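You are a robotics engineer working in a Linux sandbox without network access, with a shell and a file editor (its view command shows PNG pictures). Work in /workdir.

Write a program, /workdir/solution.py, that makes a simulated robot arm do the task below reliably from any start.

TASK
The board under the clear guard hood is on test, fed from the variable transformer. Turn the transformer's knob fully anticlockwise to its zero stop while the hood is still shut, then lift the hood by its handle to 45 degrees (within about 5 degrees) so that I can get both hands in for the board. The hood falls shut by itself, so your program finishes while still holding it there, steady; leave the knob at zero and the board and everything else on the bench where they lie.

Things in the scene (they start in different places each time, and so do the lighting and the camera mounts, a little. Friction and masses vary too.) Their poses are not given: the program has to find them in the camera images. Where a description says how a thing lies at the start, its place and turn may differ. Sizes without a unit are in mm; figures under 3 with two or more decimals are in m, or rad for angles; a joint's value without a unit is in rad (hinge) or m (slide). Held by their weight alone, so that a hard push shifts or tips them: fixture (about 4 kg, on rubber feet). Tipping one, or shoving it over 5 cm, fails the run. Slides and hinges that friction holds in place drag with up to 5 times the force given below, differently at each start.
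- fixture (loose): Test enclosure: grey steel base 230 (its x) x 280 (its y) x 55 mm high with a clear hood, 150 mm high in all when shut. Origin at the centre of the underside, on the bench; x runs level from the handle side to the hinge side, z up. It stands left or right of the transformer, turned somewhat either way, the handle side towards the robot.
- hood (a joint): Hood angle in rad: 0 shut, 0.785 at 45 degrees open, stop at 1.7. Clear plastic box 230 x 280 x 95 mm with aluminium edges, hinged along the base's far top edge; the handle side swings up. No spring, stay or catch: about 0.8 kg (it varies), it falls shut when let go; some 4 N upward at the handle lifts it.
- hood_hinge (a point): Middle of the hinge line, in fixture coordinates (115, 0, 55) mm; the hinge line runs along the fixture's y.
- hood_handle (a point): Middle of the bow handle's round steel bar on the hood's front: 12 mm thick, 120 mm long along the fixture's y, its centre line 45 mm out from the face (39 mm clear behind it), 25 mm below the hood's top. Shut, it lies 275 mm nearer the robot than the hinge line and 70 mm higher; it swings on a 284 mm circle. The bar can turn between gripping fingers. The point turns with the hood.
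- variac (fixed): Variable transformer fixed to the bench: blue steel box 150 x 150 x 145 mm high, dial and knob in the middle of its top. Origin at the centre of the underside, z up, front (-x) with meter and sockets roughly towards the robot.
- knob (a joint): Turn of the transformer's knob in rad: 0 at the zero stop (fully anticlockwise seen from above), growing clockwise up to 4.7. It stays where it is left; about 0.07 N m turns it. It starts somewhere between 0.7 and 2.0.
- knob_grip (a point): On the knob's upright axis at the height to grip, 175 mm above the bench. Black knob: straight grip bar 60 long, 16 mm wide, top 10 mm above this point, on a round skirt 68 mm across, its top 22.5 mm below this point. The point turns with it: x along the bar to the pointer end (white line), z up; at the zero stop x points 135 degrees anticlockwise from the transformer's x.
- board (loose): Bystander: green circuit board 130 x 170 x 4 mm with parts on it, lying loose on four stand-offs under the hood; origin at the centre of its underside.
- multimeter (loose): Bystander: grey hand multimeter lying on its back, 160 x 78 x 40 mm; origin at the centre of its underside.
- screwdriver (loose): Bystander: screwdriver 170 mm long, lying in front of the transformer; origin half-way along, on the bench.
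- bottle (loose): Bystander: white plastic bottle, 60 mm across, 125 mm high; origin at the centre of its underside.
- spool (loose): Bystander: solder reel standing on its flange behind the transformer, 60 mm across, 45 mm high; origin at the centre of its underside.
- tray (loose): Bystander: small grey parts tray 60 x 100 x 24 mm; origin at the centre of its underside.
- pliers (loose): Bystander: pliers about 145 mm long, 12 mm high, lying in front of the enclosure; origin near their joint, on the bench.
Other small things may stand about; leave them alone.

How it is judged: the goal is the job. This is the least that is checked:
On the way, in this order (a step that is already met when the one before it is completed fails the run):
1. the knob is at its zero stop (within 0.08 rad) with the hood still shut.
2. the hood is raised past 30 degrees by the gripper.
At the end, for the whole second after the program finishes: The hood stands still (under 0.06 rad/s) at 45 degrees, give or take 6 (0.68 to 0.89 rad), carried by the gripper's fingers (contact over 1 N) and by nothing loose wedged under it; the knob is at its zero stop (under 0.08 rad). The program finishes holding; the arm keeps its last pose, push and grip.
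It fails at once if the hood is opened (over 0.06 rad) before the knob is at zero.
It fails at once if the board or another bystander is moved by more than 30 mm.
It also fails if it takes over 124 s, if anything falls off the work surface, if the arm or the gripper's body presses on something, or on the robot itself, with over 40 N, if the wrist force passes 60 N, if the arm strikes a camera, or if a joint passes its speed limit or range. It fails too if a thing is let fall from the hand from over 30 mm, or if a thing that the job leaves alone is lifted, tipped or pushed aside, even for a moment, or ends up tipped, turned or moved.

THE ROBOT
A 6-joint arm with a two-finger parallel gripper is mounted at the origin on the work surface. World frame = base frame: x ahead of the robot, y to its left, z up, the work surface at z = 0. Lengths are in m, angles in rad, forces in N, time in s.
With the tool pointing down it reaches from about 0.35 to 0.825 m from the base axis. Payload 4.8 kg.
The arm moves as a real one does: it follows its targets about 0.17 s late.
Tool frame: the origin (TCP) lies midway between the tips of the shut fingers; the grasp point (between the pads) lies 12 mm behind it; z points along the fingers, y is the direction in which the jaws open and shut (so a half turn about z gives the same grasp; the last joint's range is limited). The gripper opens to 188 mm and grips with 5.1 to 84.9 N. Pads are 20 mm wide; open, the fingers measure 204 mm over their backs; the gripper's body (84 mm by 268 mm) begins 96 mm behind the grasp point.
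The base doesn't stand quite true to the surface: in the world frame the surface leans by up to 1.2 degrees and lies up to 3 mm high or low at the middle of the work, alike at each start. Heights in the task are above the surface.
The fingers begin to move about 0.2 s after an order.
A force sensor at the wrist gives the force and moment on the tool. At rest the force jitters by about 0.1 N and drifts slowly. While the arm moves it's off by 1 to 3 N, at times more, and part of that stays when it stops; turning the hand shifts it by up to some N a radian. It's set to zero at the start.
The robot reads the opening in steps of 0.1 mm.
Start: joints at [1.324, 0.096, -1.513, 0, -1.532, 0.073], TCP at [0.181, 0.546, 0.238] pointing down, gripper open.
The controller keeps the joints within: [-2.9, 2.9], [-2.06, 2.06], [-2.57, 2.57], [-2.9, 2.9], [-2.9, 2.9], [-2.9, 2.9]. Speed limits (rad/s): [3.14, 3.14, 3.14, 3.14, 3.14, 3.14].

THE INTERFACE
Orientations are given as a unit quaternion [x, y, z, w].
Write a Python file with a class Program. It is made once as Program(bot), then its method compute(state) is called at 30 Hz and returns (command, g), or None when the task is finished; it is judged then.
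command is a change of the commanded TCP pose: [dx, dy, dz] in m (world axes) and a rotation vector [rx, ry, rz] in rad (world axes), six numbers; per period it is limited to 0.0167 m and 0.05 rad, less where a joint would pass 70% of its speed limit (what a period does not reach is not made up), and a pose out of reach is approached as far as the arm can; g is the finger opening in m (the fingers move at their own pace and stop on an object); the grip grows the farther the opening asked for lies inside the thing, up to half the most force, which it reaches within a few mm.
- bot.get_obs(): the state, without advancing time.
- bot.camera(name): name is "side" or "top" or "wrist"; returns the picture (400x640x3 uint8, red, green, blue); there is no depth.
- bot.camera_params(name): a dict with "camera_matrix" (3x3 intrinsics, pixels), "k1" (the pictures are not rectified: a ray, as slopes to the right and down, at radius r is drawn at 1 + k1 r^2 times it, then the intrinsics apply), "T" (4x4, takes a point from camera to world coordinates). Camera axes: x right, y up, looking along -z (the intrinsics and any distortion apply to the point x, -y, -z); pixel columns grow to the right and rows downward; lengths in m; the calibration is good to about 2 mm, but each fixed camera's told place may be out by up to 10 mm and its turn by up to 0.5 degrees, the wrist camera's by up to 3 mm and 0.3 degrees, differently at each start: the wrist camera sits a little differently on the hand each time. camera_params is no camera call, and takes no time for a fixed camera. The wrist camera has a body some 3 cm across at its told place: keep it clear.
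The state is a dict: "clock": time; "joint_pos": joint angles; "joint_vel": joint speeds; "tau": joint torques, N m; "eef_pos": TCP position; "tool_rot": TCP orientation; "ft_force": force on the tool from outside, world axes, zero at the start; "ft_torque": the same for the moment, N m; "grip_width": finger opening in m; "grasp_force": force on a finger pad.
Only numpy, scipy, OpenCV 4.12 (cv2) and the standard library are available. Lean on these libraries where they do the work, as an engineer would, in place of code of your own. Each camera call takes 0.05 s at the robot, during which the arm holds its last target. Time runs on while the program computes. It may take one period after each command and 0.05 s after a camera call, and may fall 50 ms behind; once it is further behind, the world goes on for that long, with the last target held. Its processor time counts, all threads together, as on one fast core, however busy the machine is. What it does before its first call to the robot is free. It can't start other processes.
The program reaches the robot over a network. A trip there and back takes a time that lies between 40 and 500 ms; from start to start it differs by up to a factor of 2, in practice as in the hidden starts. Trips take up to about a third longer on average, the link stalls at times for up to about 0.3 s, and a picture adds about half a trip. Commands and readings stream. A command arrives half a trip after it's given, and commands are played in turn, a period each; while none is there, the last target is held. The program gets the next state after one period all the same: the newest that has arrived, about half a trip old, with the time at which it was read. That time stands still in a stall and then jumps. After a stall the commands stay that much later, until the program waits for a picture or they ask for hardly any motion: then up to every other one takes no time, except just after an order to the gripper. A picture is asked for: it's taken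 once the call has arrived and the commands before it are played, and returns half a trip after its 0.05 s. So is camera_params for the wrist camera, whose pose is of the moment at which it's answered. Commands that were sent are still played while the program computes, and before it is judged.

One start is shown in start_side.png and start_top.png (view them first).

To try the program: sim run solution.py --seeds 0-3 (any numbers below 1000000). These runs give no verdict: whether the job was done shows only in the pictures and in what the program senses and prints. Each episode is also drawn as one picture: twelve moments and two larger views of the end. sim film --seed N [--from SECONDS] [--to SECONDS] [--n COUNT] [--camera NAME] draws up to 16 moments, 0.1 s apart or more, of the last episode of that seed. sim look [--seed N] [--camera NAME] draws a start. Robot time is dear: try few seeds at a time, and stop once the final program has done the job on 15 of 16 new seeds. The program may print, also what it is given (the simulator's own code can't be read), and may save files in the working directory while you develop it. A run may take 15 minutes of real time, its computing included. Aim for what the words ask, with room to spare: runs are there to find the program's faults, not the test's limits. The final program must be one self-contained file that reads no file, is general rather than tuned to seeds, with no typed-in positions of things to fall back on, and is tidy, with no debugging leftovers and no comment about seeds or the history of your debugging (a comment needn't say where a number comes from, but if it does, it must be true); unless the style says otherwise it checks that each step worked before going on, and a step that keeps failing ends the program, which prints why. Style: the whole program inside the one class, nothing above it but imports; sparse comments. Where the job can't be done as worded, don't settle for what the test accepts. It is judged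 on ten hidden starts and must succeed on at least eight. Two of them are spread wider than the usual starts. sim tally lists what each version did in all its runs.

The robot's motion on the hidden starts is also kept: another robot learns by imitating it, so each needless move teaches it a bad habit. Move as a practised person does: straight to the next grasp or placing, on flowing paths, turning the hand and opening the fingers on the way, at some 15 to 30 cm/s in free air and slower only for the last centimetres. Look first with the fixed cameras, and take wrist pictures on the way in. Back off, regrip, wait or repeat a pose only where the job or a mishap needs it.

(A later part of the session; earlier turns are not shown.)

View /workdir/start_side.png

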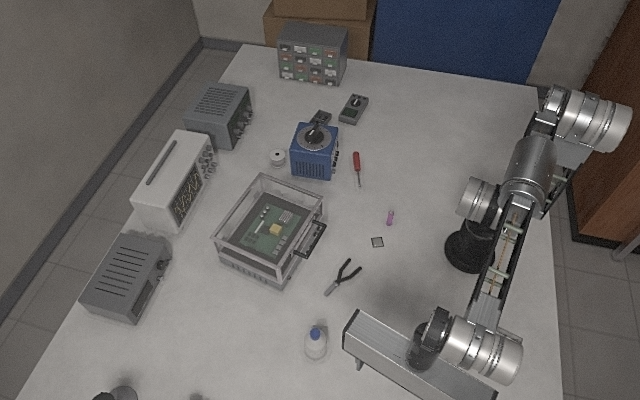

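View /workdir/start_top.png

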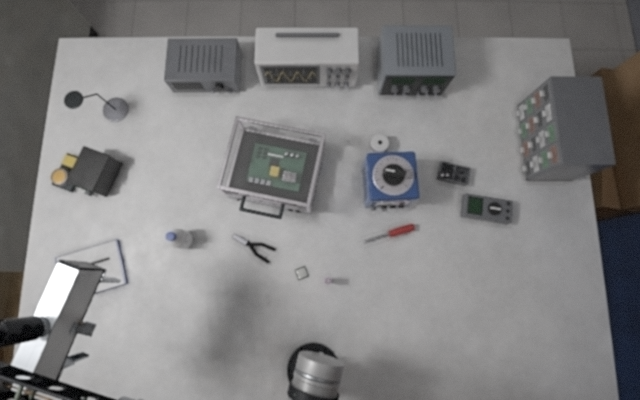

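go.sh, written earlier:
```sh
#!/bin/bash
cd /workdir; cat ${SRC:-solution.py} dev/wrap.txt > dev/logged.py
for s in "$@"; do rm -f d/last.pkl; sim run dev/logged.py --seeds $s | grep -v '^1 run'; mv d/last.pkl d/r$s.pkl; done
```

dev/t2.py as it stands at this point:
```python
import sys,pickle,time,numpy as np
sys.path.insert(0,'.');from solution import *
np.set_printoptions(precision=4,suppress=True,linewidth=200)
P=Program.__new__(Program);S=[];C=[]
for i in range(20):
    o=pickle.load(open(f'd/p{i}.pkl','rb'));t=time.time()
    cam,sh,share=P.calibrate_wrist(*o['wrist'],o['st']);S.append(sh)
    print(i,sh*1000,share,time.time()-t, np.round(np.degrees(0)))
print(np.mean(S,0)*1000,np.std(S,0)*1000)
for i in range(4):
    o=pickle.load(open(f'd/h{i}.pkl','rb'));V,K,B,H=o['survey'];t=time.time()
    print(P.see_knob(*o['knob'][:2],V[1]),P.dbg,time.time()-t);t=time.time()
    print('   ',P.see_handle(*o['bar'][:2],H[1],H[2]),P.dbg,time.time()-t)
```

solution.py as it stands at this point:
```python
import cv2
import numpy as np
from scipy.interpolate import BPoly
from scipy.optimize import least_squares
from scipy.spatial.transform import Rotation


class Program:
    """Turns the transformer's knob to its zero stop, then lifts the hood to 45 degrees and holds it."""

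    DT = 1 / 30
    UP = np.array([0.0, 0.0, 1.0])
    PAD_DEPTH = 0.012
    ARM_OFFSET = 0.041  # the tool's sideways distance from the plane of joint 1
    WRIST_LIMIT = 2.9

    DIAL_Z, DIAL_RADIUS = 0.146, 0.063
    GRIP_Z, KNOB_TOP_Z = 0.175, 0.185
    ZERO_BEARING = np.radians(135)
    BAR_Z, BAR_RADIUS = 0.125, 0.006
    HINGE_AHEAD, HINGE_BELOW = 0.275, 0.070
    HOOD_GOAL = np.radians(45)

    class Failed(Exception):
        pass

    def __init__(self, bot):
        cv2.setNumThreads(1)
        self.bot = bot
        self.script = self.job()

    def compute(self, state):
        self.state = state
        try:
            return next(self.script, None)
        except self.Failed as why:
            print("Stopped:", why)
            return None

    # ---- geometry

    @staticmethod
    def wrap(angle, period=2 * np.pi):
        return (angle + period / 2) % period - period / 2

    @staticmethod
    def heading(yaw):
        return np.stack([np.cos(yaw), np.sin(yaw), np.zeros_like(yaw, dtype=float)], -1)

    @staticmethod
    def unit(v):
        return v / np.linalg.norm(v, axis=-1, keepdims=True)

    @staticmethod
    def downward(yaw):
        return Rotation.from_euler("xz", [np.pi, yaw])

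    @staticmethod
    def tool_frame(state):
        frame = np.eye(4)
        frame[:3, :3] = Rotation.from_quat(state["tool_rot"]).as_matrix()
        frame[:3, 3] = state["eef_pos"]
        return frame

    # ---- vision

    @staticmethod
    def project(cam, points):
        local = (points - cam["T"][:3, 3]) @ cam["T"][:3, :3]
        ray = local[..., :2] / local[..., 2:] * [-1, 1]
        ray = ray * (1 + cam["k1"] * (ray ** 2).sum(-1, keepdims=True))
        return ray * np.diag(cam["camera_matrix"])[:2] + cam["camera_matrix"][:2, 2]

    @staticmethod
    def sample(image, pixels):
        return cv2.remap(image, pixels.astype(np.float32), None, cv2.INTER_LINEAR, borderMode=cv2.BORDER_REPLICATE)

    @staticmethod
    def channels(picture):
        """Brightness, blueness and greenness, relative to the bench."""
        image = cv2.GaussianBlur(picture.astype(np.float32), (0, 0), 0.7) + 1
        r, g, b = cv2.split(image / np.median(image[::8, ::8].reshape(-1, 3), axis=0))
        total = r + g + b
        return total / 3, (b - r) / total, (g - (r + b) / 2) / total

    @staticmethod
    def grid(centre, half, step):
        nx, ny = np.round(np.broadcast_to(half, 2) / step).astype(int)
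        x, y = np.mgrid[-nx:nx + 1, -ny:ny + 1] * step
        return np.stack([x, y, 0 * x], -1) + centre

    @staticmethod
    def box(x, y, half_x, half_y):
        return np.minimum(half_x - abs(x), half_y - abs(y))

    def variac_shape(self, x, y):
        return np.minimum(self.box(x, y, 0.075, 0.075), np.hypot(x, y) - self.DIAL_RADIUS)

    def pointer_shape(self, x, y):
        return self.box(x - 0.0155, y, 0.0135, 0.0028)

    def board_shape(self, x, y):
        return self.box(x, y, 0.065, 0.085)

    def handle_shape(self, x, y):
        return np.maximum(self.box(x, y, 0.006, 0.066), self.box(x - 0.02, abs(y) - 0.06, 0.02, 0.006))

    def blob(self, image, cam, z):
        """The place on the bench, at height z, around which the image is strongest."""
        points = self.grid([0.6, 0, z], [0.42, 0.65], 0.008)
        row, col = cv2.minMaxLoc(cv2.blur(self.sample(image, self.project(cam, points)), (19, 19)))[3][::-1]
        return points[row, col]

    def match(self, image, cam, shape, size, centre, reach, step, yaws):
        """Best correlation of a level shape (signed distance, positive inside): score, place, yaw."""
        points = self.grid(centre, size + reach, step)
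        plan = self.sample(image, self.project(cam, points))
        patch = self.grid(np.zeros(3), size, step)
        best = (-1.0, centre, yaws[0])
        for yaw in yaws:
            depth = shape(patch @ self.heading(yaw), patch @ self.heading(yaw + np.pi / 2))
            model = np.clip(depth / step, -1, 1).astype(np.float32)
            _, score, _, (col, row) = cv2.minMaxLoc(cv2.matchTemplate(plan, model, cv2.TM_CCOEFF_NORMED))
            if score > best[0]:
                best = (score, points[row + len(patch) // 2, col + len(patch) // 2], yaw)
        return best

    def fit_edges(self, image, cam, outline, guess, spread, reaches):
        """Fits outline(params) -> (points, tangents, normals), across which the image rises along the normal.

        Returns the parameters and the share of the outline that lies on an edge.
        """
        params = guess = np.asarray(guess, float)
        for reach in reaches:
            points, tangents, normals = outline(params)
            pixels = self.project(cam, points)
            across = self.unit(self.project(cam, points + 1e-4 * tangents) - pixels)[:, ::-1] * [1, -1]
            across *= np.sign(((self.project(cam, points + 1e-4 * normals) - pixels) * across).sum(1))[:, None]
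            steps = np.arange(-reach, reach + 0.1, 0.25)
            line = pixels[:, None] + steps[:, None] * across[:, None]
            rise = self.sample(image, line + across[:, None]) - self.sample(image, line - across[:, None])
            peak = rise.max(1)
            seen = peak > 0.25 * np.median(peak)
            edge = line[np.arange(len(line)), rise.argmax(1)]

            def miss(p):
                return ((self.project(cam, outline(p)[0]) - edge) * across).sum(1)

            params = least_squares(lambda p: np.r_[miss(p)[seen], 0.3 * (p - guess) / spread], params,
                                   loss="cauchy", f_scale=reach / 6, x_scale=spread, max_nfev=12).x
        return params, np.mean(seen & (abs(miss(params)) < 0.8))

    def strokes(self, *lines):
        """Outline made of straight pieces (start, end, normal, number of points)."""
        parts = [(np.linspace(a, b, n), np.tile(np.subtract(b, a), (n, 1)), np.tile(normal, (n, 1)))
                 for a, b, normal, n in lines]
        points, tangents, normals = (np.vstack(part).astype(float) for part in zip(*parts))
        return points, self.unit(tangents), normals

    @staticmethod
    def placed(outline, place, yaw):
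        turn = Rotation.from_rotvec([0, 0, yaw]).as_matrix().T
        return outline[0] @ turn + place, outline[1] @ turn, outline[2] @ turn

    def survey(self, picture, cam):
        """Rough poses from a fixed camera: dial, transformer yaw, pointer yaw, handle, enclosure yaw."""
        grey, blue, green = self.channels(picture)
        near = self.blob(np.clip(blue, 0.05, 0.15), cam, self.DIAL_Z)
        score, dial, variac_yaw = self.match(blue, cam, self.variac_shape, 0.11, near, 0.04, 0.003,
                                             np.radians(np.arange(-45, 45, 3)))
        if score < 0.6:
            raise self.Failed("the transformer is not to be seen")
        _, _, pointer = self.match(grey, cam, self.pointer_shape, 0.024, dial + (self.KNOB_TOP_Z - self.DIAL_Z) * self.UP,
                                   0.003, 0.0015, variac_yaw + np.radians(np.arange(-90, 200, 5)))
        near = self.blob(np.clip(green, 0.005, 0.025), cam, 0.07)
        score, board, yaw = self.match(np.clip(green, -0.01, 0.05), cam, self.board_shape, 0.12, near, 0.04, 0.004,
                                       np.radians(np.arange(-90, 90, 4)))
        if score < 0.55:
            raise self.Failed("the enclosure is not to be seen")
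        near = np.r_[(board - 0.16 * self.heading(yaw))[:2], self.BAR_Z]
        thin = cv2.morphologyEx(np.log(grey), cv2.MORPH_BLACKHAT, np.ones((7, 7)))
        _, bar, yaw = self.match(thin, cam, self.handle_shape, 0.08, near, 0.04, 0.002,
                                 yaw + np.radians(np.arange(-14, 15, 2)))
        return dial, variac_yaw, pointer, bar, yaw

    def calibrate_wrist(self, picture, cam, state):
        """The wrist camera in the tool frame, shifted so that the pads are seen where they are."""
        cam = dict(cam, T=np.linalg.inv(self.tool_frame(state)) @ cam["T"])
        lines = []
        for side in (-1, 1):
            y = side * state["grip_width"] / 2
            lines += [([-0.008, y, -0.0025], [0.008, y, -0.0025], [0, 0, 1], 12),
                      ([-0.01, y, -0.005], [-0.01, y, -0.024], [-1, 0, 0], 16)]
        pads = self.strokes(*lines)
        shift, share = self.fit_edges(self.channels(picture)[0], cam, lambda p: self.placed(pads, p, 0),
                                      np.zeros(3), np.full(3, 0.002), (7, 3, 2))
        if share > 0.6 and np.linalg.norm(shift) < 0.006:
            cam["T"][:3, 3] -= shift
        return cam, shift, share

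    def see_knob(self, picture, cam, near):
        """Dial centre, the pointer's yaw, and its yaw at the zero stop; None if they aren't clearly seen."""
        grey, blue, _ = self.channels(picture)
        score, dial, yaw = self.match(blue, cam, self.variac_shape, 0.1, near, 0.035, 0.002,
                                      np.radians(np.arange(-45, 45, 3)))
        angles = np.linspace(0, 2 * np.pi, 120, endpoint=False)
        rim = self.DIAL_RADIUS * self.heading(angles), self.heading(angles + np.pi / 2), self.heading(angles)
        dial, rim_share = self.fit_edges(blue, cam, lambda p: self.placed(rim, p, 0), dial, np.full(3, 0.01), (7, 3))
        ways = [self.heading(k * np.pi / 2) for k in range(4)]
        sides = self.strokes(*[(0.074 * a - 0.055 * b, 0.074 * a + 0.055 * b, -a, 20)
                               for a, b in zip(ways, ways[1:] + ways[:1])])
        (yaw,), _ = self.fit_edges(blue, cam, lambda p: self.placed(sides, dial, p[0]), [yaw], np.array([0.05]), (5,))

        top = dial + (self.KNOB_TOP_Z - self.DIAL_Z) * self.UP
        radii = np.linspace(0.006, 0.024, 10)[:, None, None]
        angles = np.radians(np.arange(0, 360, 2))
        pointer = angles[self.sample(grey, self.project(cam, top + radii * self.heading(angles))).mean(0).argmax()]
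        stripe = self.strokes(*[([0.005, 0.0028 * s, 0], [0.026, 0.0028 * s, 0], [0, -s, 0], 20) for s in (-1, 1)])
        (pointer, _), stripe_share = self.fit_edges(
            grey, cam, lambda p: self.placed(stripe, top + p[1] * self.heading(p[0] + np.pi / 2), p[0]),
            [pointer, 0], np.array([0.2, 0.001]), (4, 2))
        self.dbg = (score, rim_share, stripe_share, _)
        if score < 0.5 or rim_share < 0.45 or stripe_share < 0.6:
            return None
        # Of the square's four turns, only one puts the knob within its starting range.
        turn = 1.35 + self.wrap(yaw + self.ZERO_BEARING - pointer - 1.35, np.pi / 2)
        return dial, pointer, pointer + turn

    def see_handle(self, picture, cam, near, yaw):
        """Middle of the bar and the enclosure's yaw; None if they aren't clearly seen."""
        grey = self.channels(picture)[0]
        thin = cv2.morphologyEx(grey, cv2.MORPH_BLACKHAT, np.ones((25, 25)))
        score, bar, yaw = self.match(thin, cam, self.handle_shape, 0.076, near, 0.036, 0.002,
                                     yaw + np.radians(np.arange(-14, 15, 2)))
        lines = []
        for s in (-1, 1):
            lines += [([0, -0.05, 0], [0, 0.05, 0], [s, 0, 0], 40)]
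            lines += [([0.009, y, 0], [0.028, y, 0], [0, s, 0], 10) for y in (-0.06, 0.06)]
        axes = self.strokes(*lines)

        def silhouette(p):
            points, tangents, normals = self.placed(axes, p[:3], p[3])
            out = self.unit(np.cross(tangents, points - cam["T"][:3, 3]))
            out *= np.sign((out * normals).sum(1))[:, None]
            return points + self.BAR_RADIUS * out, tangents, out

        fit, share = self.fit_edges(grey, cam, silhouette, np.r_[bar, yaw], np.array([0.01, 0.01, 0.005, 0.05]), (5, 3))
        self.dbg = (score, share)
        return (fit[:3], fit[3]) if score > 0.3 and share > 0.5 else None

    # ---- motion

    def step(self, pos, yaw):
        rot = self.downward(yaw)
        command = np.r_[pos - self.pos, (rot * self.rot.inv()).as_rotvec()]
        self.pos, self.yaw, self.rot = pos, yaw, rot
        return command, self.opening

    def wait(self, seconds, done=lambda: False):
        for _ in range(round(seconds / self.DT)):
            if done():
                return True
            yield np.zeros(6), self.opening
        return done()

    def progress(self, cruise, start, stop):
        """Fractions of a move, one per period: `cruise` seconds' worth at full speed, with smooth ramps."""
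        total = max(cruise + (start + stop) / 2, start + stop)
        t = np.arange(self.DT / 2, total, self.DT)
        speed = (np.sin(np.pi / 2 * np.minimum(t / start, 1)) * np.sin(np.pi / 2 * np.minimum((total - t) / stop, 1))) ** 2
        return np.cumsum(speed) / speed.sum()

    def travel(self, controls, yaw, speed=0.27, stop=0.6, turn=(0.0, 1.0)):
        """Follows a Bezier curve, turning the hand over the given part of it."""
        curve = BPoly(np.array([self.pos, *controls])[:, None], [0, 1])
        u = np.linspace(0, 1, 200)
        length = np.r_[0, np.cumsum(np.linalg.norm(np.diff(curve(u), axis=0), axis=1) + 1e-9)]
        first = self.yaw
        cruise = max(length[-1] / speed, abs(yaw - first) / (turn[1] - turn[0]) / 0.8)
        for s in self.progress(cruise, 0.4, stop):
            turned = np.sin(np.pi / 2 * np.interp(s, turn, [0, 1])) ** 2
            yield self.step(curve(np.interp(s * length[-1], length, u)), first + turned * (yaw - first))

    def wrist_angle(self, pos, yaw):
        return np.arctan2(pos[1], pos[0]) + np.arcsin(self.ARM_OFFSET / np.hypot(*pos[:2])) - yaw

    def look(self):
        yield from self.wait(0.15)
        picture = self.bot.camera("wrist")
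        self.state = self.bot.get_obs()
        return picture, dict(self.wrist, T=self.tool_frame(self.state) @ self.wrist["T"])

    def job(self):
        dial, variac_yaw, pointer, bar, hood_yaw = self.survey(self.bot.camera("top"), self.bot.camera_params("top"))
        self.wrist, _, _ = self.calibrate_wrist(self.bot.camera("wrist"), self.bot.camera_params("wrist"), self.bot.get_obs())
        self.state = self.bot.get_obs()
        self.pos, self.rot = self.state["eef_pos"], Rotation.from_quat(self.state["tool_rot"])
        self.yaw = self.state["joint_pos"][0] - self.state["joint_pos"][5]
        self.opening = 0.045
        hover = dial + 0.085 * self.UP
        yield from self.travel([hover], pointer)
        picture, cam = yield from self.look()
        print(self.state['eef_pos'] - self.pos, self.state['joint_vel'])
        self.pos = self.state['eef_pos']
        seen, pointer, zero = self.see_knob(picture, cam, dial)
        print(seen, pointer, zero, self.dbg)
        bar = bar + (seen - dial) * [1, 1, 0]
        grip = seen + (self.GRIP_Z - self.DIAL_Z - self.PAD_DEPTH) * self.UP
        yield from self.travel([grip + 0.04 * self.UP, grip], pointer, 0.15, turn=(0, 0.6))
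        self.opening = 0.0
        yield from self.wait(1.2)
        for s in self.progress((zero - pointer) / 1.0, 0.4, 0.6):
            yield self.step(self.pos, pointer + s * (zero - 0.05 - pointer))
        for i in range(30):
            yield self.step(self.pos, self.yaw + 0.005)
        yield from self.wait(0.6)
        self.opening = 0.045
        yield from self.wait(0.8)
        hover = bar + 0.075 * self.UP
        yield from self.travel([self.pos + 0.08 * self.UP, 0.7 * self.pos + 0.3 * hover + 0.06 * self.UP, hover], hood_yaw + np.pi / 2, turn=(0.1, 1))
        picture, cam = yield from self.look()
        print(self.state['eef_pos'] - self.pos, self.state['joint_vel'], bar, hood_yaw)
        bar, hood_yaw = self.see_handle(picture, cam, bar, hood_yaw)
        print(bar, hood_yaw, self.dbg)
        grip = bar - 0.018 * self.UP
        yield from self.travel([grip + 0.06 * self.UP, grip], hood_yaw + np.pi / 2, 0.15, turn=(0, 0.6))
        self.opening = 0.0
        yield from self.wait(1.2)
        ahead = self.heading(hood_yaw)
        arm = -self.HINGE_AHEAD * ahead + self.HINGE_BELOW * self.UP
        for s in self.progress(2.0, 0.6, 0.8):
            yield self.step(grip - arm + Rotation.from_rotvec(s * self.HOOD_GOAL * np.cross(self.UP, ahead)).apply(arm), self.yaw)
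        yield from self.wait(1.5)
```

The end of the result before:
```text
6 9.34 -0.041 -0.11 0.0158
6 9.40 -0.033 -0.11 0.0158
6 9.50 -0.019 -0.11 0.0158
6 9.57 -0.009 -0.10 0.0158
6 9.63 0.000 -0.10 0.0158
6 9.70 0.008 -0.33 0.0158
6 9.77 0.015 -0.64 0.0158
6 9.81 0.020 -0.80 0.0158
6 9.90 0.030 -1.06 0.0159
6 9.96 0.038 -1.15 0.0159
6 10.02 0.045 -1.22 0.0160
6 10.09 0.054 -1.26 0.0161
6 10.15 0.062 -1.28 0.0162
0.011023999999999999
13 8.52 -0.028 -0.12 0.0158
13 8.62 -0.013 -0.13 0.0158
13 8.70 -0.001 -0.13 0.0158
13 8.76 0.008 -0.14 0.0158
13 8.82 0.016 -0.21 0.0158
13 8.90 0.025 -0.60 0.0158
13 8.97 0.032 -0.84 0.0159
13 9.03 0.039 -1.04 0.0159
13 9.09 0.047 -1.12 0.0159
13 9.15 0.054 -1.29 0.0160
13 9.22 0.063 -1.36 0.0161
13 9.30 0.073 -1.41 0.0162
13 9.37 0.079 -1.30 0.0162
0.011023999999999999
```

```bash
cd /workdir; python3 - <<'E'
s=open('solution.py').read()
head=s[:s.index("    def survey(")]
head=head.replace('''    PAD_DEPTH = 0.012
''','''    START_POS, START_YAW = np.array([0.181, 0.546, 0.238]), 1.251
''').replace('''    WRIST_LIMIT = 2.9
''','''    WRIST_LIMIT = 2.9
    OPEN, SHUT = 0.045, 0.0
    TRIES = 3
''').replace('''    GRIP_Z, KNOB_TOP_Z = 0.175, 0.185
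''','''    KNOB_TOP, KNOB_TCP = 0.039, 0.017  # above the dial
    KNOB_WIDTH = 0.016
    STOP_TORQUE = 0.6
''').replace('''    HINGE_AHEAD,''','''    BAR_DEPTH = 0.018  # behind the fingertips, so that the bar has room to roll on the pads
    HINGE_AHEAD,''')
head=head.replace('''    def pointer_shape(self, x, y):
        return self.box(x - 0.0155, y, 0.0135, 0.0028)

''','')
head=head.replace('''        self.script = self.job()
''','''        self.state = self.wrist = self.tare = None
        self.pos, self.yaw, self.opening = self.START_POS, self.START_YAW, self.OPEN
        self.script = self.job()
''')
head=head.replace('''    @staticmethod
    def downward(yaw):
        return Rotation.from_euler("xz", [np.pi, yaw])

''','')
body='''    def find_dial(self, grey, blue, cam, near, step, reaches, z_spread):
        """Dial centre, the square top's yaw (to a quarter turn) and the pointer's yaw; None if not seen."""
        score, dial, yaw = self.match(blue, cam, self.variac_shape, 0.1, near, 0.04, step,
                                      np.radians(np.arange(-45, 45, 3)))
        angles = np.radians(np.arange(0, 360, 2))
        rays = self.heading(angles)
        rim = self.DIAL_RADIUS * rays, self.heading(angles + np.pi / 2), rays
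        dial, share = self.fit_edges(blue, cam, lambda p: self.placed(rim, p, 0), dial,
                                     np.array([0.01, 0.01, z_spread]), reaches)
        radii = np.linspace(0.008, 0.022, 8)[:, None, None]
        light = self.sample(grey, self.project(cam, dial + self.KNOB_TOP * self.UP + radii * rays))
        pointer = angles[np.sort(light, axis=0)[:5].sum(0).argmax()]
        return (dial, yaw, self.wrap(pointer)) if score > 0.5 and share > 0.4 else None

    def survey(self, picture, cam):
        """Rough poses: dial, the pointer's yaw now and at zero, handle bar, the enclosure's yaw."""
        grey, blue, green = self.channels(picture)
        near = self.blob(np.clip(blue, 0.05, 0.15), cam, self.DIAL_Z)
        found = self.find_dial(grey, blue, cam, near, 0.003, (2,), 0.0002)
        near = self.blob(np.clip(green, 0.005, 0.025), cam, 0.07)
        score, board, yaw = self.match(np.clip(green, -0.01, 0.05), cam, self.board_shape, 0.12, near, 0.04, 0.004,
                                       np.radians(np.arange(-90, 90, 4)))
        if found is None or score < 0.5:
            return None
        near = np.r_[(board - 0.16 * self.heading(yaw))[:2], self.BAR_Z]
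        thin = cv2.morphologyEx(np.log(grey), cv2.MORPH_BLACKHAT, np.ones((7, 7)))
        _, bar, yaw = self.match(thin, cam, self.handle_shape, 0.08, near, 0.036, 0.002,
                                 yaw + np.radians(np.arange(-14, 15, 2)))
        # Of the square's turns, take the one that best faces the robot with the knob in its starting range.
        dial, square, pointer = found
        fronts = square + np.pi / 2 * np.arange(-1, 2)
        turns = self.wrap(fronts + self.ZERO_BEARING - pointer)
        doubt = 2 * abs(turns - np.clip(turns, 0.7, 2.0)) + np.maximum(abs(fronts) - 0.7, 0)
        return dial, pointer, pointer + turns[doubt.argmin()], bar, yaw

    def calibrate_wrist(self, picture, cam, state):
        """The wrist camera in the tool frame, shifted so that it sees the pads' edges where they are."""
        cam = dict(cam, T=np.linalg.inv(self.tool_frame(state)) @ cam["T"])
        lines = []
        for y in np.array([-0.5, 0.5]) * state["grip_width"]:
            lines += [([-0.008, y, -0.002], [0.008, y, -0.002], [0, 0, 1], 12),
                      ([-0.01, y, -0.005], [-0.01, y, -0.024], [-1, 0, 0], 16)]
        pads = self.strokes(*lines)
        shift, share = self.fit_edges(self.channels(picture)[0], cam, lambda p: self.placed(pads, p, 0),
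                                      np.zeros(3), np.full(3, 0.002), (7, 3, 2))
        if share > 0.65 and np.linalg.norm(shift) < 0.0055:
            cam["T"][:3, 3] -= shift
        return cam

    def see_knob(self, picture, cam, near, zero):
        """Dial centre and the pointer's yaw now and at the zero stop; None if not clearly seen."""
        grey, blue, _ = self.channels(picture)
        found = self.find_dial(grey, blue, cam, near, 0.002, (7, 3), 0.01)
        if found is None:
            return None
        dial, square, pointer = found
        ways = self.heading(np.pi / 2 * np.arange(4))
        sides = self.strokes(*[(0.074 * a - 0.055 * b, 0.074 * a + 0.055 * b, -a, 20)
                               for a, b in zip(ways, np.roll(ways, 1, axis=0))])
        (square,), _ = self.fit_edges(blue, cam, lambda p: self.placed(sides, dial, p[0]),
                                      [square], np.array([0.05]), (5,))
        top = dial + self.KNOB_TOP * self.UP
        stripe = self.strokes(*[([0.005, 0.0028 * s, 0], [0.026, 0.0028 * s, 0], [0, -s, 0], 20) for s in (-1, 1)])
        (pointer, _), share = self.fit_edges(
            grey, cam, lambda p: self.placed(stripe, top + p[1] * self.heading(p[0] + np.pi / 2), p[0]),
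            [pointer, 0], np.array([0.2, 0.001]), (4, 2))
        # The dial's bold zero mark, unless a finger hides it, settles which corner of the square is zero.
        corners = zero + self.wrap(square + self.ZERO_BEARING - zero, np.pi / 2) + np.pi / 2 * np.arange(-1, 2)
        rays = self.heading((corners[:, None] + [-0.08, -0.018, 0.018, 0.08]).ravel())
        light = self.sample(grey, self.project(cam, dial + np.linspace(0.049, 0.055, 5)[:, None, None] * rays))
        light = light.mean(0).reshape(3, 4)
        mark = light[:, 1:3].max(1) / light[:, ::3].min(1)
        zero = corners[mark.argmin() if mark.min() < 0.65 else 1]
        return (dial, zero - self.wrap(zero - pointer), zero) if share > 0.6 else None

'''
h=s[s.index("    def see_handle("):s.index("    # ---- motion")].replace("        self.dbg = (score, share)\n","").replace("None if they aren't clearly seen","None if not clearly seen")
motion='''    # ---- motion

    def step(self, pos, yaw):
        command = np.r_[pos - self.pos, 0, 0, yaw - self.yaw]
        self.pos, self.yaw = pos, yaw
        return command, self.opening

    def wait(self, seconds, done=lambda: False):
        for _ in range(round(seconds / self.DT)):
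            if done():
                break
            yield self.step(self.pos, self.yaw)
        return done()

    def progress(self, cruise, start, stop):
        """Fractions of a move, one per period: `cruise` seconds' worth at full speed, with smooth ramps."""
        total = max(cruise + (start + stop) / 2, start + stop)
        t = np.arange(self.DT / 2, total, self.DT)
        speed = (np.sin(np.pi / 2 * np.minimum([t / start, (total - t) / stop], 1)) ** 2).prod(0)
        return np.cumsum(speed) / speed.sum()

    def travel(self, controls, yaw, speed=0.27, turn=(0.0, 1.0), shut=False):
        """Follows a Bezier curve, turning the hand over the given part of it; may shut the fingers on arrival."""
        curve = BPoly(np.array([self.pos, *controls])[:, None], [0, 1])
        u = np.linspace(0, 1, 200)
        length = np.r_[0, np.cumsum(np.linalg.norm(np.diff(curve(u), axis=0), axis=1) + 1e-9)]
        first = self.yaw
        cruise = max(length[-1] / speed, abs(yaw - first) / (turn[1] - turn[0]) / 0.85)
        for s in self.progress(cruise, 0.4, 0.6):
            if shut and (1 - s) * length[-1] < 0.0005:
                self.opening = self.SHUT
            turned = np.sin(np.pi / 2 * np.interp(s, turn, [0, 1])) ** 2
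            yield self.step(curve(np.interp(s * length[-1], length, u)), first + turned * (yaw - first))

    def hand_yaw(self, pos, yaw, sweep, margin):
        """Of the equivalent grasps, the nearest that leaves the last joint room to turn on by `sweep`."""
        shoulder = np.arctan2(pos[1], pos[0]) + np.arcsin(self.ARM_OFFSET / np.hypot(*pos[:2]))
        options = [y for y in yaw + np.pi * np.arange(-2, 3)
                   if max(abs(shoulder - y), abs(shoulder - y - sweep)) < self.WRIST_LIMIT - margin]
        if not options:
            raise self.Failed("the wrist can't turn far enough")
        return min(options, key=lambda y: abs(y - self.yaw))

    def give(self, *axes):
        """This period's yield to the wrist force along the given axes; slow, as the readings come late."""
        axes = np.array(axes)
        force = axes @ (self.state["ft_force"] - self.tare["ft_force"])
        return np.clip(force - np.clip(force, -2.5, 2.5), -15, 15) @ axes * 0.0003 * self.DT

    def look(self, see, *hints):
        """Takes a wrist picture as the arm comes to rest and returns what `see` makes of it."""
        yield from self.wait(0.15)
        picture = self.bot.camera("wrist")
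        self.state = self.tare = self.bot.get_obs()
        if abs(self.state["joint_vel"]).max() > 0.1:
            return None
        if np.linalg.norm(self.state["eef_pos"] - self.pos) > 0.006:
            self.pos = self.state["eef_pos"]
        return see(picture, dict(self.wrist, T=self.tool_frame(self.state) @ self.wrist["T"]), *hints)

    def holds(self, width):
        return self.state["grasp_force"] > 15 and abs(self.state["grip_width"] - width) < 0.004

    def grasp(self, pos, yaw, width):
        above = np.r_[pos[:2], self.pos[2] - 0.02]
        yield from self.travel([above, above, pos], yaw, 0.15, turn=(0, 0.6), shut=True)
        return (yield from self.wait(2.0, lambda: self.holds(width)))

    def release(self):
        self.opening = self.OPEN
        if not (yield from self.wait(2.5, lambda: self.state["grip_width"] > 0.022)):
            raise self.Failed("the fingers don't open")

    def turn_to_stop(self, sweep):
        """Turns the gripped knob anticlockwise, slowing before the stop; True if it's felt where expected."""
        goal, speed = self.yaw + sweep, 0.0
        for _ in range(round(8 / self.DT)):
            if self.state["ft_torque"][2] - self.tare["ft_torque"][2] < -self.STOP_TORQUE:
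                frame = self.tool_frame(self.state)
                short = self.wrap(goal - np.arctan2(frame[1, 0], frame[0, 0]))
                return short < 0.05 and self.holds(self.KNOB_WIDTH)
            left = goal - self.yaw
            braking = np.sqrt(0.12 ** 2 + 4 * max(left + 0.02, 0))
            speed = min(speed + 3 * self.DT, 1.1, braking) if left > -0.15 else 0.0
            yield self.step(self.pos + self.give(*np.eye(3)), self.yaw + speed * self.DT)
        return False

    def swing_hood(self, bar, yaw):
        """Carries the gripped bar round the hinge; True once it's held still at the goal."""
        ahead, along = self.heading(yaw), self.heading(yaw + np.pi / 2)
        lever = self.HINGE_BELOW * self.UP - self.HINGE_AHEAD * ahead
        pivot = bar - self.BAR_DEPTH * self.UP - lever
        centre = self.pos - lever
        for s in self.progress(1.6, 0.6, 0.8):
            if not self.holds(2 * self.BAR_RADIUS):
                return False
            spoke = Rotation.from_rotvec(s * self.HOOD_GOAL * along).apply(lever)
            centre = centre + self.give(self.unit(spoke), along)
            yield self.step(centre + spoke, self.yaw)

        def settled():
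            now = self.state["eef_pos"] - pivot
            angle = np.arctan2(np.cross(lever, now) @ along, lever @ now)
            return (abs(angle - self.HOOD_GOAL) < 0.04 and abs(self.state["joint_vel"]).max() < 0.015
                    and self.holds(2 * self.BAR_RADIUS))

        return (yield from self.wait(3.0, settled))

    # ---- the job

    def zero_knob(self, dial, pointer, zero):
        """Returns where the dial really is, with the knob at zero and the fingers open around it."""
        hover = dial + 0.085 * self.UP
        middle = (self.pos + hover) / 2
        middle[:2] *= max(1, 2 * 0.42 / np.hypot(*middle[:2]) - 1)  # bow out round the arm's base
        yield from self.travel([middle, hover], self.hand_yaw(dial, pointer, zero - pointer, 0.3))
        for _ in range(self.TRIES):
            seen = yield from self.look(self.see_knob, dial, zero)
            if seen is None:
                why = "the knob isn't clearly seen"
                continue
            dial, pointer, zero = seen
            yaw = self.hand_yaw(dial, pointer, zero - pointer, 0.2)
            gripped = yield from self.grasp(dial + self.KNOB_TCP * self.UP, yaw, self.KNOB_WIDTH)
            done = gripped and (yield from self.turn_to_stop(zero - pointer))
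            yield from self.release()
            if done:
                return dial
            why = "the knob doesn't reach its zero stop" if gripped else "the fingers don't get hold of the knob"
            yield from self.travel([dial + 0.085 * self.UP], self.yaw, 0.15)
        raise self.Failed(why)

    def lift_hood(self, bar, yaw):
        hover = bar + 0.075 * self.UP
        clear = self.pos + 0.08 * self.UP
        yield from self.travel([clear, clear + 0.3 * (hover - clear), hover],
                               self.hand_yaw(bar, yaw + np.pi / 2, 0, 0.2), turn=(0.1, 1))
        for _ in range(self.TRIES):
            seen = yield from self.look(self.see_handle, bar, yaw)
            if seen is None:
                why = "the handle isn't clearly seen"
                continue
            bar, yaw = seen
            gripped = yield from self.grasp(bar - self.BAR_DEPTH * self.UP,
                                            self.hand_yaw(bar, yaw + np.pi / 2, 0, 0.05), 2 * self.BAR_RADIUS)
            if gripped and (yield from self.swing_hood(bar, yaw)):
                return
            if self.holds(2 * self.BAR_RADIUS):
                raise self.Failed("the hood is held, but doesn't come to rest at 45 degrees")
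            why = "the handle slips from the fingers" if gripped else "the fingers don't get hold of the handle"
            yield from self.release()
            yield from self.travel([bar + 0.075 * self.UP], self.yaw, 0.15)
        raise self.Failed(why)

    def job(self):
        self.wrist = self.calibrate_wrist(self.bot.camera("wrist"), self.bot.camera_params("wrist"), self.bot.get_obs())
        for camera in ("top", "top", "side"):
            scene = self.survey(self.bot.camera(camera), self.bot.camera_params(camera))
            if scene is not None:
                break
        else:
            raise self.Failed("the transformer and the enclosure aren't both to be seen")
        dial, pointer, zero, bar, yaw = scene
        true_dial = yield from self.zero_knob(dial, pointer, zero)
        # The fixed camera's error at the dial is much the same at the handle.
        yield from self.lift_hood(bar + (true_dial - dial) * [1, 1, 0], yaw)
        print("Done: knob at its zero stop, hood held at 45 degrees.")
'''
open('solution.py','w').write(head+body+h+motion)
E
cat > dev/t2.py <<'E'
import sys,pickle,time,numpy as np
src=open('solution.py').read().replace("        zero = corners[mark","        print('   mark',mark,share)\n        zero = corners[mark").replace("        return (dial, yaw, self.wrap(p","        print('(%.2f %.2f)'%(score,share),end=' ')\n        return (dial, yaw, self.wrap(p")
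exec(src)
np.set_printoptions(precision=3,suppress=True,linewidth=200)
P=Program(None)
for i in range(20):
    o=pickle.load(open(f'd/p{i}.pkl','rb'))
    for c in ('top','side'):
        r=P.survey(*o[c])
        print(i,c,*( [r[0],'%.0f %.0f k=%.2f'%(*np.degrees(r[1:3]),r[2]-r[1]),r[3],'%.0f'%np.degrees(r[4])] if r else [None]),end=' | ')
    print()
for i in range(4):
    o=pickle.load(open(f'd/h{i}.pkl','rb'));r=P.survey(*o['top'])
    k=P.see_knob(*o['knob'][:2],r[0],r[2]);print(np.degrees(r[1:3]),np.degrees(k[1:]))
E
python3 dev/t2.py
```

```text
(0.94 0.99) 0 top [ 0.598 -0.064  0.166] 48 156 k=1.88 [0.414 0.33  0.125] -24 | (0.24 0.31) 0 side None | 
(0.90 0.98) 1 top [0.564 0.246 0.146] 46 126 k=1.40 [ 0.452 -0.184  0.125] 32 | (0.86 1.00) 1 side [0.569 0.233 0.144] 44 123 k=1.38 [ 0.454 -0.204  0.125] 32 | 
(0.92 0.98) 2 top [ 0.504 -0.294  0.179] 26 111 k=1.48 [0.477 0.147 0.125] -40 | (0.13 0.29) 2 side None | 
(0.88 0.98) 3 top [0.548 0.142 0.168] 34 129 k=1.66 [ 0.388 -0.215  0.125] 24 | (0.45 0.47) 3 side None | 
(0.93 1.00) 4 top [ 0.509 -0.281  0.161] 40 132 k=1.61 [0.432 0.258 0.125] -4 | (0.29 0.28) 4 side None | 
(0.87 0.99) 5 top [0.533 0.325 0.146] 74 141 k=1.17 [ 0.43  -0.143  0.125] 24 | (0.87 0.99) 5 side [0.534 0.33  0.146] 76 141 k=1.13 [ 0.434 -0.145  0.125] 26 | 
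(0.93 0.99) 6 top [ 0.567 -0.21   0.166] 60 120 k=1.05 [0.444 0.226 0.125] -18 | (0.18 0.32) 6 side None | 
(0.87 0.98) 7 top [0.581 0.217 0.164] 86 129 k=0.75 [ 0.432 -0.14   0.125] 0 | (0.87 1.00) 7 side [0.592 0.229 0.146] 86 129 k=0.75 [ 0.437 -0.137  0.125] 2 | 
(0.92 0.96) 8 top [ 0.584 -0.222  0.179] 14 108 k=1.64 [0.462 0.241 0.125] -10 | (0.79 0.91) 8 side [ 0.587 -0.24   0.146] -2 108 k=1.92 [0.454 0.233 0.125] -10 | 
(0.91 0.91) 9 top [0.603 0.231 0.146] 44 156 k=1.95 [ 0.485 -0.143  0.125] 20 | (0.56 0.61) 9 side [0.588 0.255 0.146] 14 63 k=0.86 [ 0.475 -0.127  0.125] 22 | 
(0.92 0.93) 10 top [ 0.55  -0.2    0.146] 70 132 k=1.08 [0.495 0.199 0.125] -32 | (0.23 0.26) 10 side None | 
(0.93 0.98) 11 top [ 0.533 -0.164  0.16 ] 42 99 k=0.99 [0.402 0.34  0.125] -22 | (0.81 0.88) 11 side [ 0.558 -0.17   0.146] 34 99 k=1.13 [0.42  0.338 0.125] -22 | 
(0.91 0.98) 12 top [0.468 0.179 0.174] -10 99 k=1.90 [ 0.414 -0.186  0.125] 6 | (0.32 0.29) 12 side None | 
(0.87 1.00) 13 top [0.574 0.236 0.165] 36 96 k=1.05 [ 0.438 -0.122  0.125] -2 | (0.90 0.99) 13 side [0.564 0.234 0.146] 32 96 k=1.12 [ 0.423 -0.131  0.125] 0 | 
(0.90 1.00) 14 top [0.55  0.274 0.15 ] 106 162 k=0.98 [ 0.513 -0.143  0.125] 40 | (0.59 0.71) 14 side [0.558 0.271 0.146] 108 162 k=0.94 [ 0.523 -0.159  0.125] 40 | 
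(0.89 0.99) 15 top [ 0.606 -0.151  0.171] 90 150 k=1.05 [0.478 0.309 0.125] -32 | (0.16 0.24) 15 side None | 
(0.91 1.00) 16 top [0.572 0.221 0.146] 32 138 k=1.85 [ 0.436 -0.242  0.125] -4 | (0.72 0.96) 16 side [0.586 0.223 0.146] 18 135 k=2.04 [ 0.453 -0.251  0.125] -4 | 
(0.92 0.94) 17 top [ 0.495 -0.282  0.146] 66 129 k=1.10 [0.439 0.219 0.125] 2 | (0.23 0.21) 17 side None | 
(0.88 0.91) 18 top [0.5   0.281 0.146] 76 126 k=0.87 [ 0.483 -0.082  0.125] -28 | (0.87 1.00) 18 side [0.498 0.294 0.146] 76 123 k=0.82 [ 0.481 -0.072  0.125] -30 | 
(0.89 1.00) 19 top [0.492 0.251 0.146] 24 123 k=1.73 [ 0.422 -0.156  0.125] -4 | (0.80 0.98) 19 side [0.498 0.245 0.146] 20 123 k=1.80 [ 0.427 -0.169  0.125] -4 | 
(0.94 0.99) (0.62 0.88)    mark [0.977 0.966 0.84 ] 1.0
[ 48. 156.] [ 49.146 156.656]
(0.93 0.99) (0.68 0.91)    mark [0.929 0.439 0.968] 1.0
[ 60. 120.] [ 60.776 121.511]
(0.90 1.00) (0.79 0.91)    mark [0.925 0.538 0.918] 1.0
[106. 162.] [109.366 161.696]
(0.87 1.00) (0.57 0.86)    mark [0.907 0.464 0.971] 1.0
[36. 96.] [32.838 96.808]
```

```bash
cd /workdir; python3 - <<'E'
s=open('solution.py').read()
s=s.replace('''    def find_dial(self, grey, blue, cam, near, step, reaches, z_spread):''','''    def find_dial(self, grey, blue, cam, near, close):''')
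s=s.replace('''near, 0.04, step,
                                      np.radians(np.arange(-45''','''near, 0.04, 0.002 if close else 0.003,
                                      np.radians(np.arange(-45''')
s=s.replace('''dial,
                                     np.array([0.01, 0.01, z_spread]), reaches)
''','''dial,
                                     np.full(3, 0.01), (7, 3) if close else (2,))
        if not close:  # from afar the dial's size says too little about its height
            sight = dial - cam["T"][:3, 3]
            dial = dial + sight * (self.DIAL_Z - dial[2]) / sight[2]
''')
s=s.replace("near, 0.003, (2,), 0.0002)","near, close=False)").replace("near, 0.002, (7, 3), 0.01)","near, close=True)")
s=s.replace('''        for camera in ("top", "top", "side"):
            scene = self.survey(self.bot.camera(camera), self.bot.camera_params(camera))''','''        for _ in range(self.TRIES):
            scene = self.survey(self.bot.camera("top"), self.bot.camera_params("top"))''')
open('solution.py','w').write(s)
w=open('dev/wrap.txt').read()
w=w.replace("            _pk.dump","            s.rec['end']={c:(s.bot.b.camera(c),s.bot.b.camera_params(c)) for c in ('top','side','wrist')}\n            _pk.dump")
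open('dev/wrap.txt','w').write(w)
E
sed -i "s/for c in ('top','side'):/for c in ('top',):/" dev/t2.py; python3 dev/t2.py; dev/go.sh 0 14 15 12; python3 dev/plot.py 0 14 15 12
```

View /workdir/dev/r.png

```text
(0.94 0.99) 0 top [ 0.604 -0.065  0.146] 46 156 k=1.92 [0.414 0.33  0.125] -24 | 
(0.90 0.98) 1 top [0.564 0.246 0.146] 46 126 k=1.40 [ 0.452 -0.184  0.125] 32 | 
(0.92 0.98) 2 top [ 0.511 -0.303  0.146] 24 111 k=1.52 [0.477 0.147 0.125] -40 | 
(0.88 0.98) 3 top [0.553 0.146 0.146] 34 129 k=1.66 [ 0.388 -0.215  0.125] 24 | 
(0.93 1.00) 4 top [ 0.512 -0.284  0.146] 40 132 k=1.61 [0.432 0.258 0.125] -4 | 
(0.87 0.97) 5 top [0.533 0.325 0.146] 74 141 k=1.17 [ 0.43  -0.143  0.125] 24 | 
(0.93 0.99) 6 top [ 0.572 -0.214  0.146] 60 120 k=1.05 [0.444 0.226 0.125] -18 | 
(0.87 0.98) 7 top [0.587 0.221 0.146] 86 129 k=0.75 [ 0.432 -0.14   0.125] 0 | 
(0.92 0.96) 8 top [ 0.593 -0.229  0.146] 14 108 k=1.64 [0.462 0.241 0.125] -10 | 
(0.91 0.91) 9 top [0.603 0.231 0.146] 44 156 k=1.95 [ 0.485 -0.143  0.125] 20 | 
(0.92 0.96) 10 top [ 0.55  -0.2    0.146] 70 132 k=1.08 [0.495 0.199 0.125] -32 | 
(0.93 0.98) 11 top [ 0.536 -0.165  0.146] 42 99 k=0.99 [0.402 0.34  0.125] -22 | 
(0.91 0.98) 12 top [0.473 0.184 0.146] -10 99 k=1.90 [ 0.414 -0.186  0.125] 6 | 
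(0.87 1.00) 13 top [0.579 0.241 0.146] 36 96 k=1.05 [ 0.438 -0.122  0.125] -2 | 
(0.90 1.00) 14 top [0.551 0.275 0.146] 106 162 k=0.98 [ 0.513 -0.143  0.125] 40 | 
(0.89 0.99) 15 top [ 0.614 -0.155  0.146] 90 150 k=1.05 [0.478 0.309 0.125] -32 | 
(0.91 1.00) 16 top [0.572 0.221 0.146] 32 138 k=1.85 [ 0.436 -0.242  0.125] -4 | 
(0.92 0.99) 17 top [ 0.495 -0.282  0.146] 64 129 k=1.13 [0.439 0.219 0.125] 2 | 
(0.88 0.95) 18 top [0.5   0.281 0.146] 76 126 k=0.87 [ 0.483 -0.082  0.125] -28 | 
(0.89 0.99) 19 top [0.492 0.251 0.146] 24 123 k=1.73 [ 0.422 -0.156  0.125] -4 | 
(0.94 0.99) (0.80 0.88)    mark [0.999 1.101 0.888] 1.0
[ 46. 156.] [ 49.141 156.885]
(0.93 0.99) (0.89 0.91)    mark [0.951 0.431 0.969] 1.0
[ 60. 120.] [ 60.679 121.469]
(0.90 1.00) (0.84 0.91)    mark [0.933 0.526 0.929] 1.0
[106. 162.] [109.231 161.64 ]
(0.87 1.00) (0.79 0.87)    mark [0.976 0.558 0.994] 1.0
[36. 96.] [32.976 96.44 ]
seed 0: ran (21.32 s, 0.13 s of it while the program computed)
  peaks (forces smoothed over 0.04 s; joint_speed as a share of its limit): {'wrist_N': 9.54, 'joint_speed': 0.35}
  printed:
    Done: knob at its zero stop, hood held at 45 degrees.
seed 0 drawn, picture: /workdir/pics/film_27_0.png
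seed 14: ran (16.68 s, 0.12 s of it while the program computed)
  peaks (forces smoothed over 0.04 s; joint_speed as a share of its limit): {'wrist_N': 10.52, 'joint_speed': 0.35}
  printed:
    Done: knob at its zero stop, hood held at 45 degrees.
seed 14 drawn, picture: /workdir/pics/film_28_14.png
seed 15: ran (19.72 s, 0.12 s of it while the program computed)
  peaks (forces smoothed over 0.04 s; joint_speed as a share of its limit): {'wrist_N': 14.4, 'joint_speed': 0.35}
  printed:
    Done: knob at its zero stop, hood held at 45 degrees.
seed 15 drawn, picture: /workdir/pics/film_29_15.png
seed 12: ran (18.15 s, 0.12 s of it while the program computed)
  peaks (forces smoothed over 0.04 s; joint_speed as a share of its limit): {'wrist_N': 15.88, 'joint_speed': 0.35}
  printed:
    Done: knob at its zero stop, hood held at 45 degrees.
seed 12 drawn, picture: /workdir/pics/film_30_12.png
```

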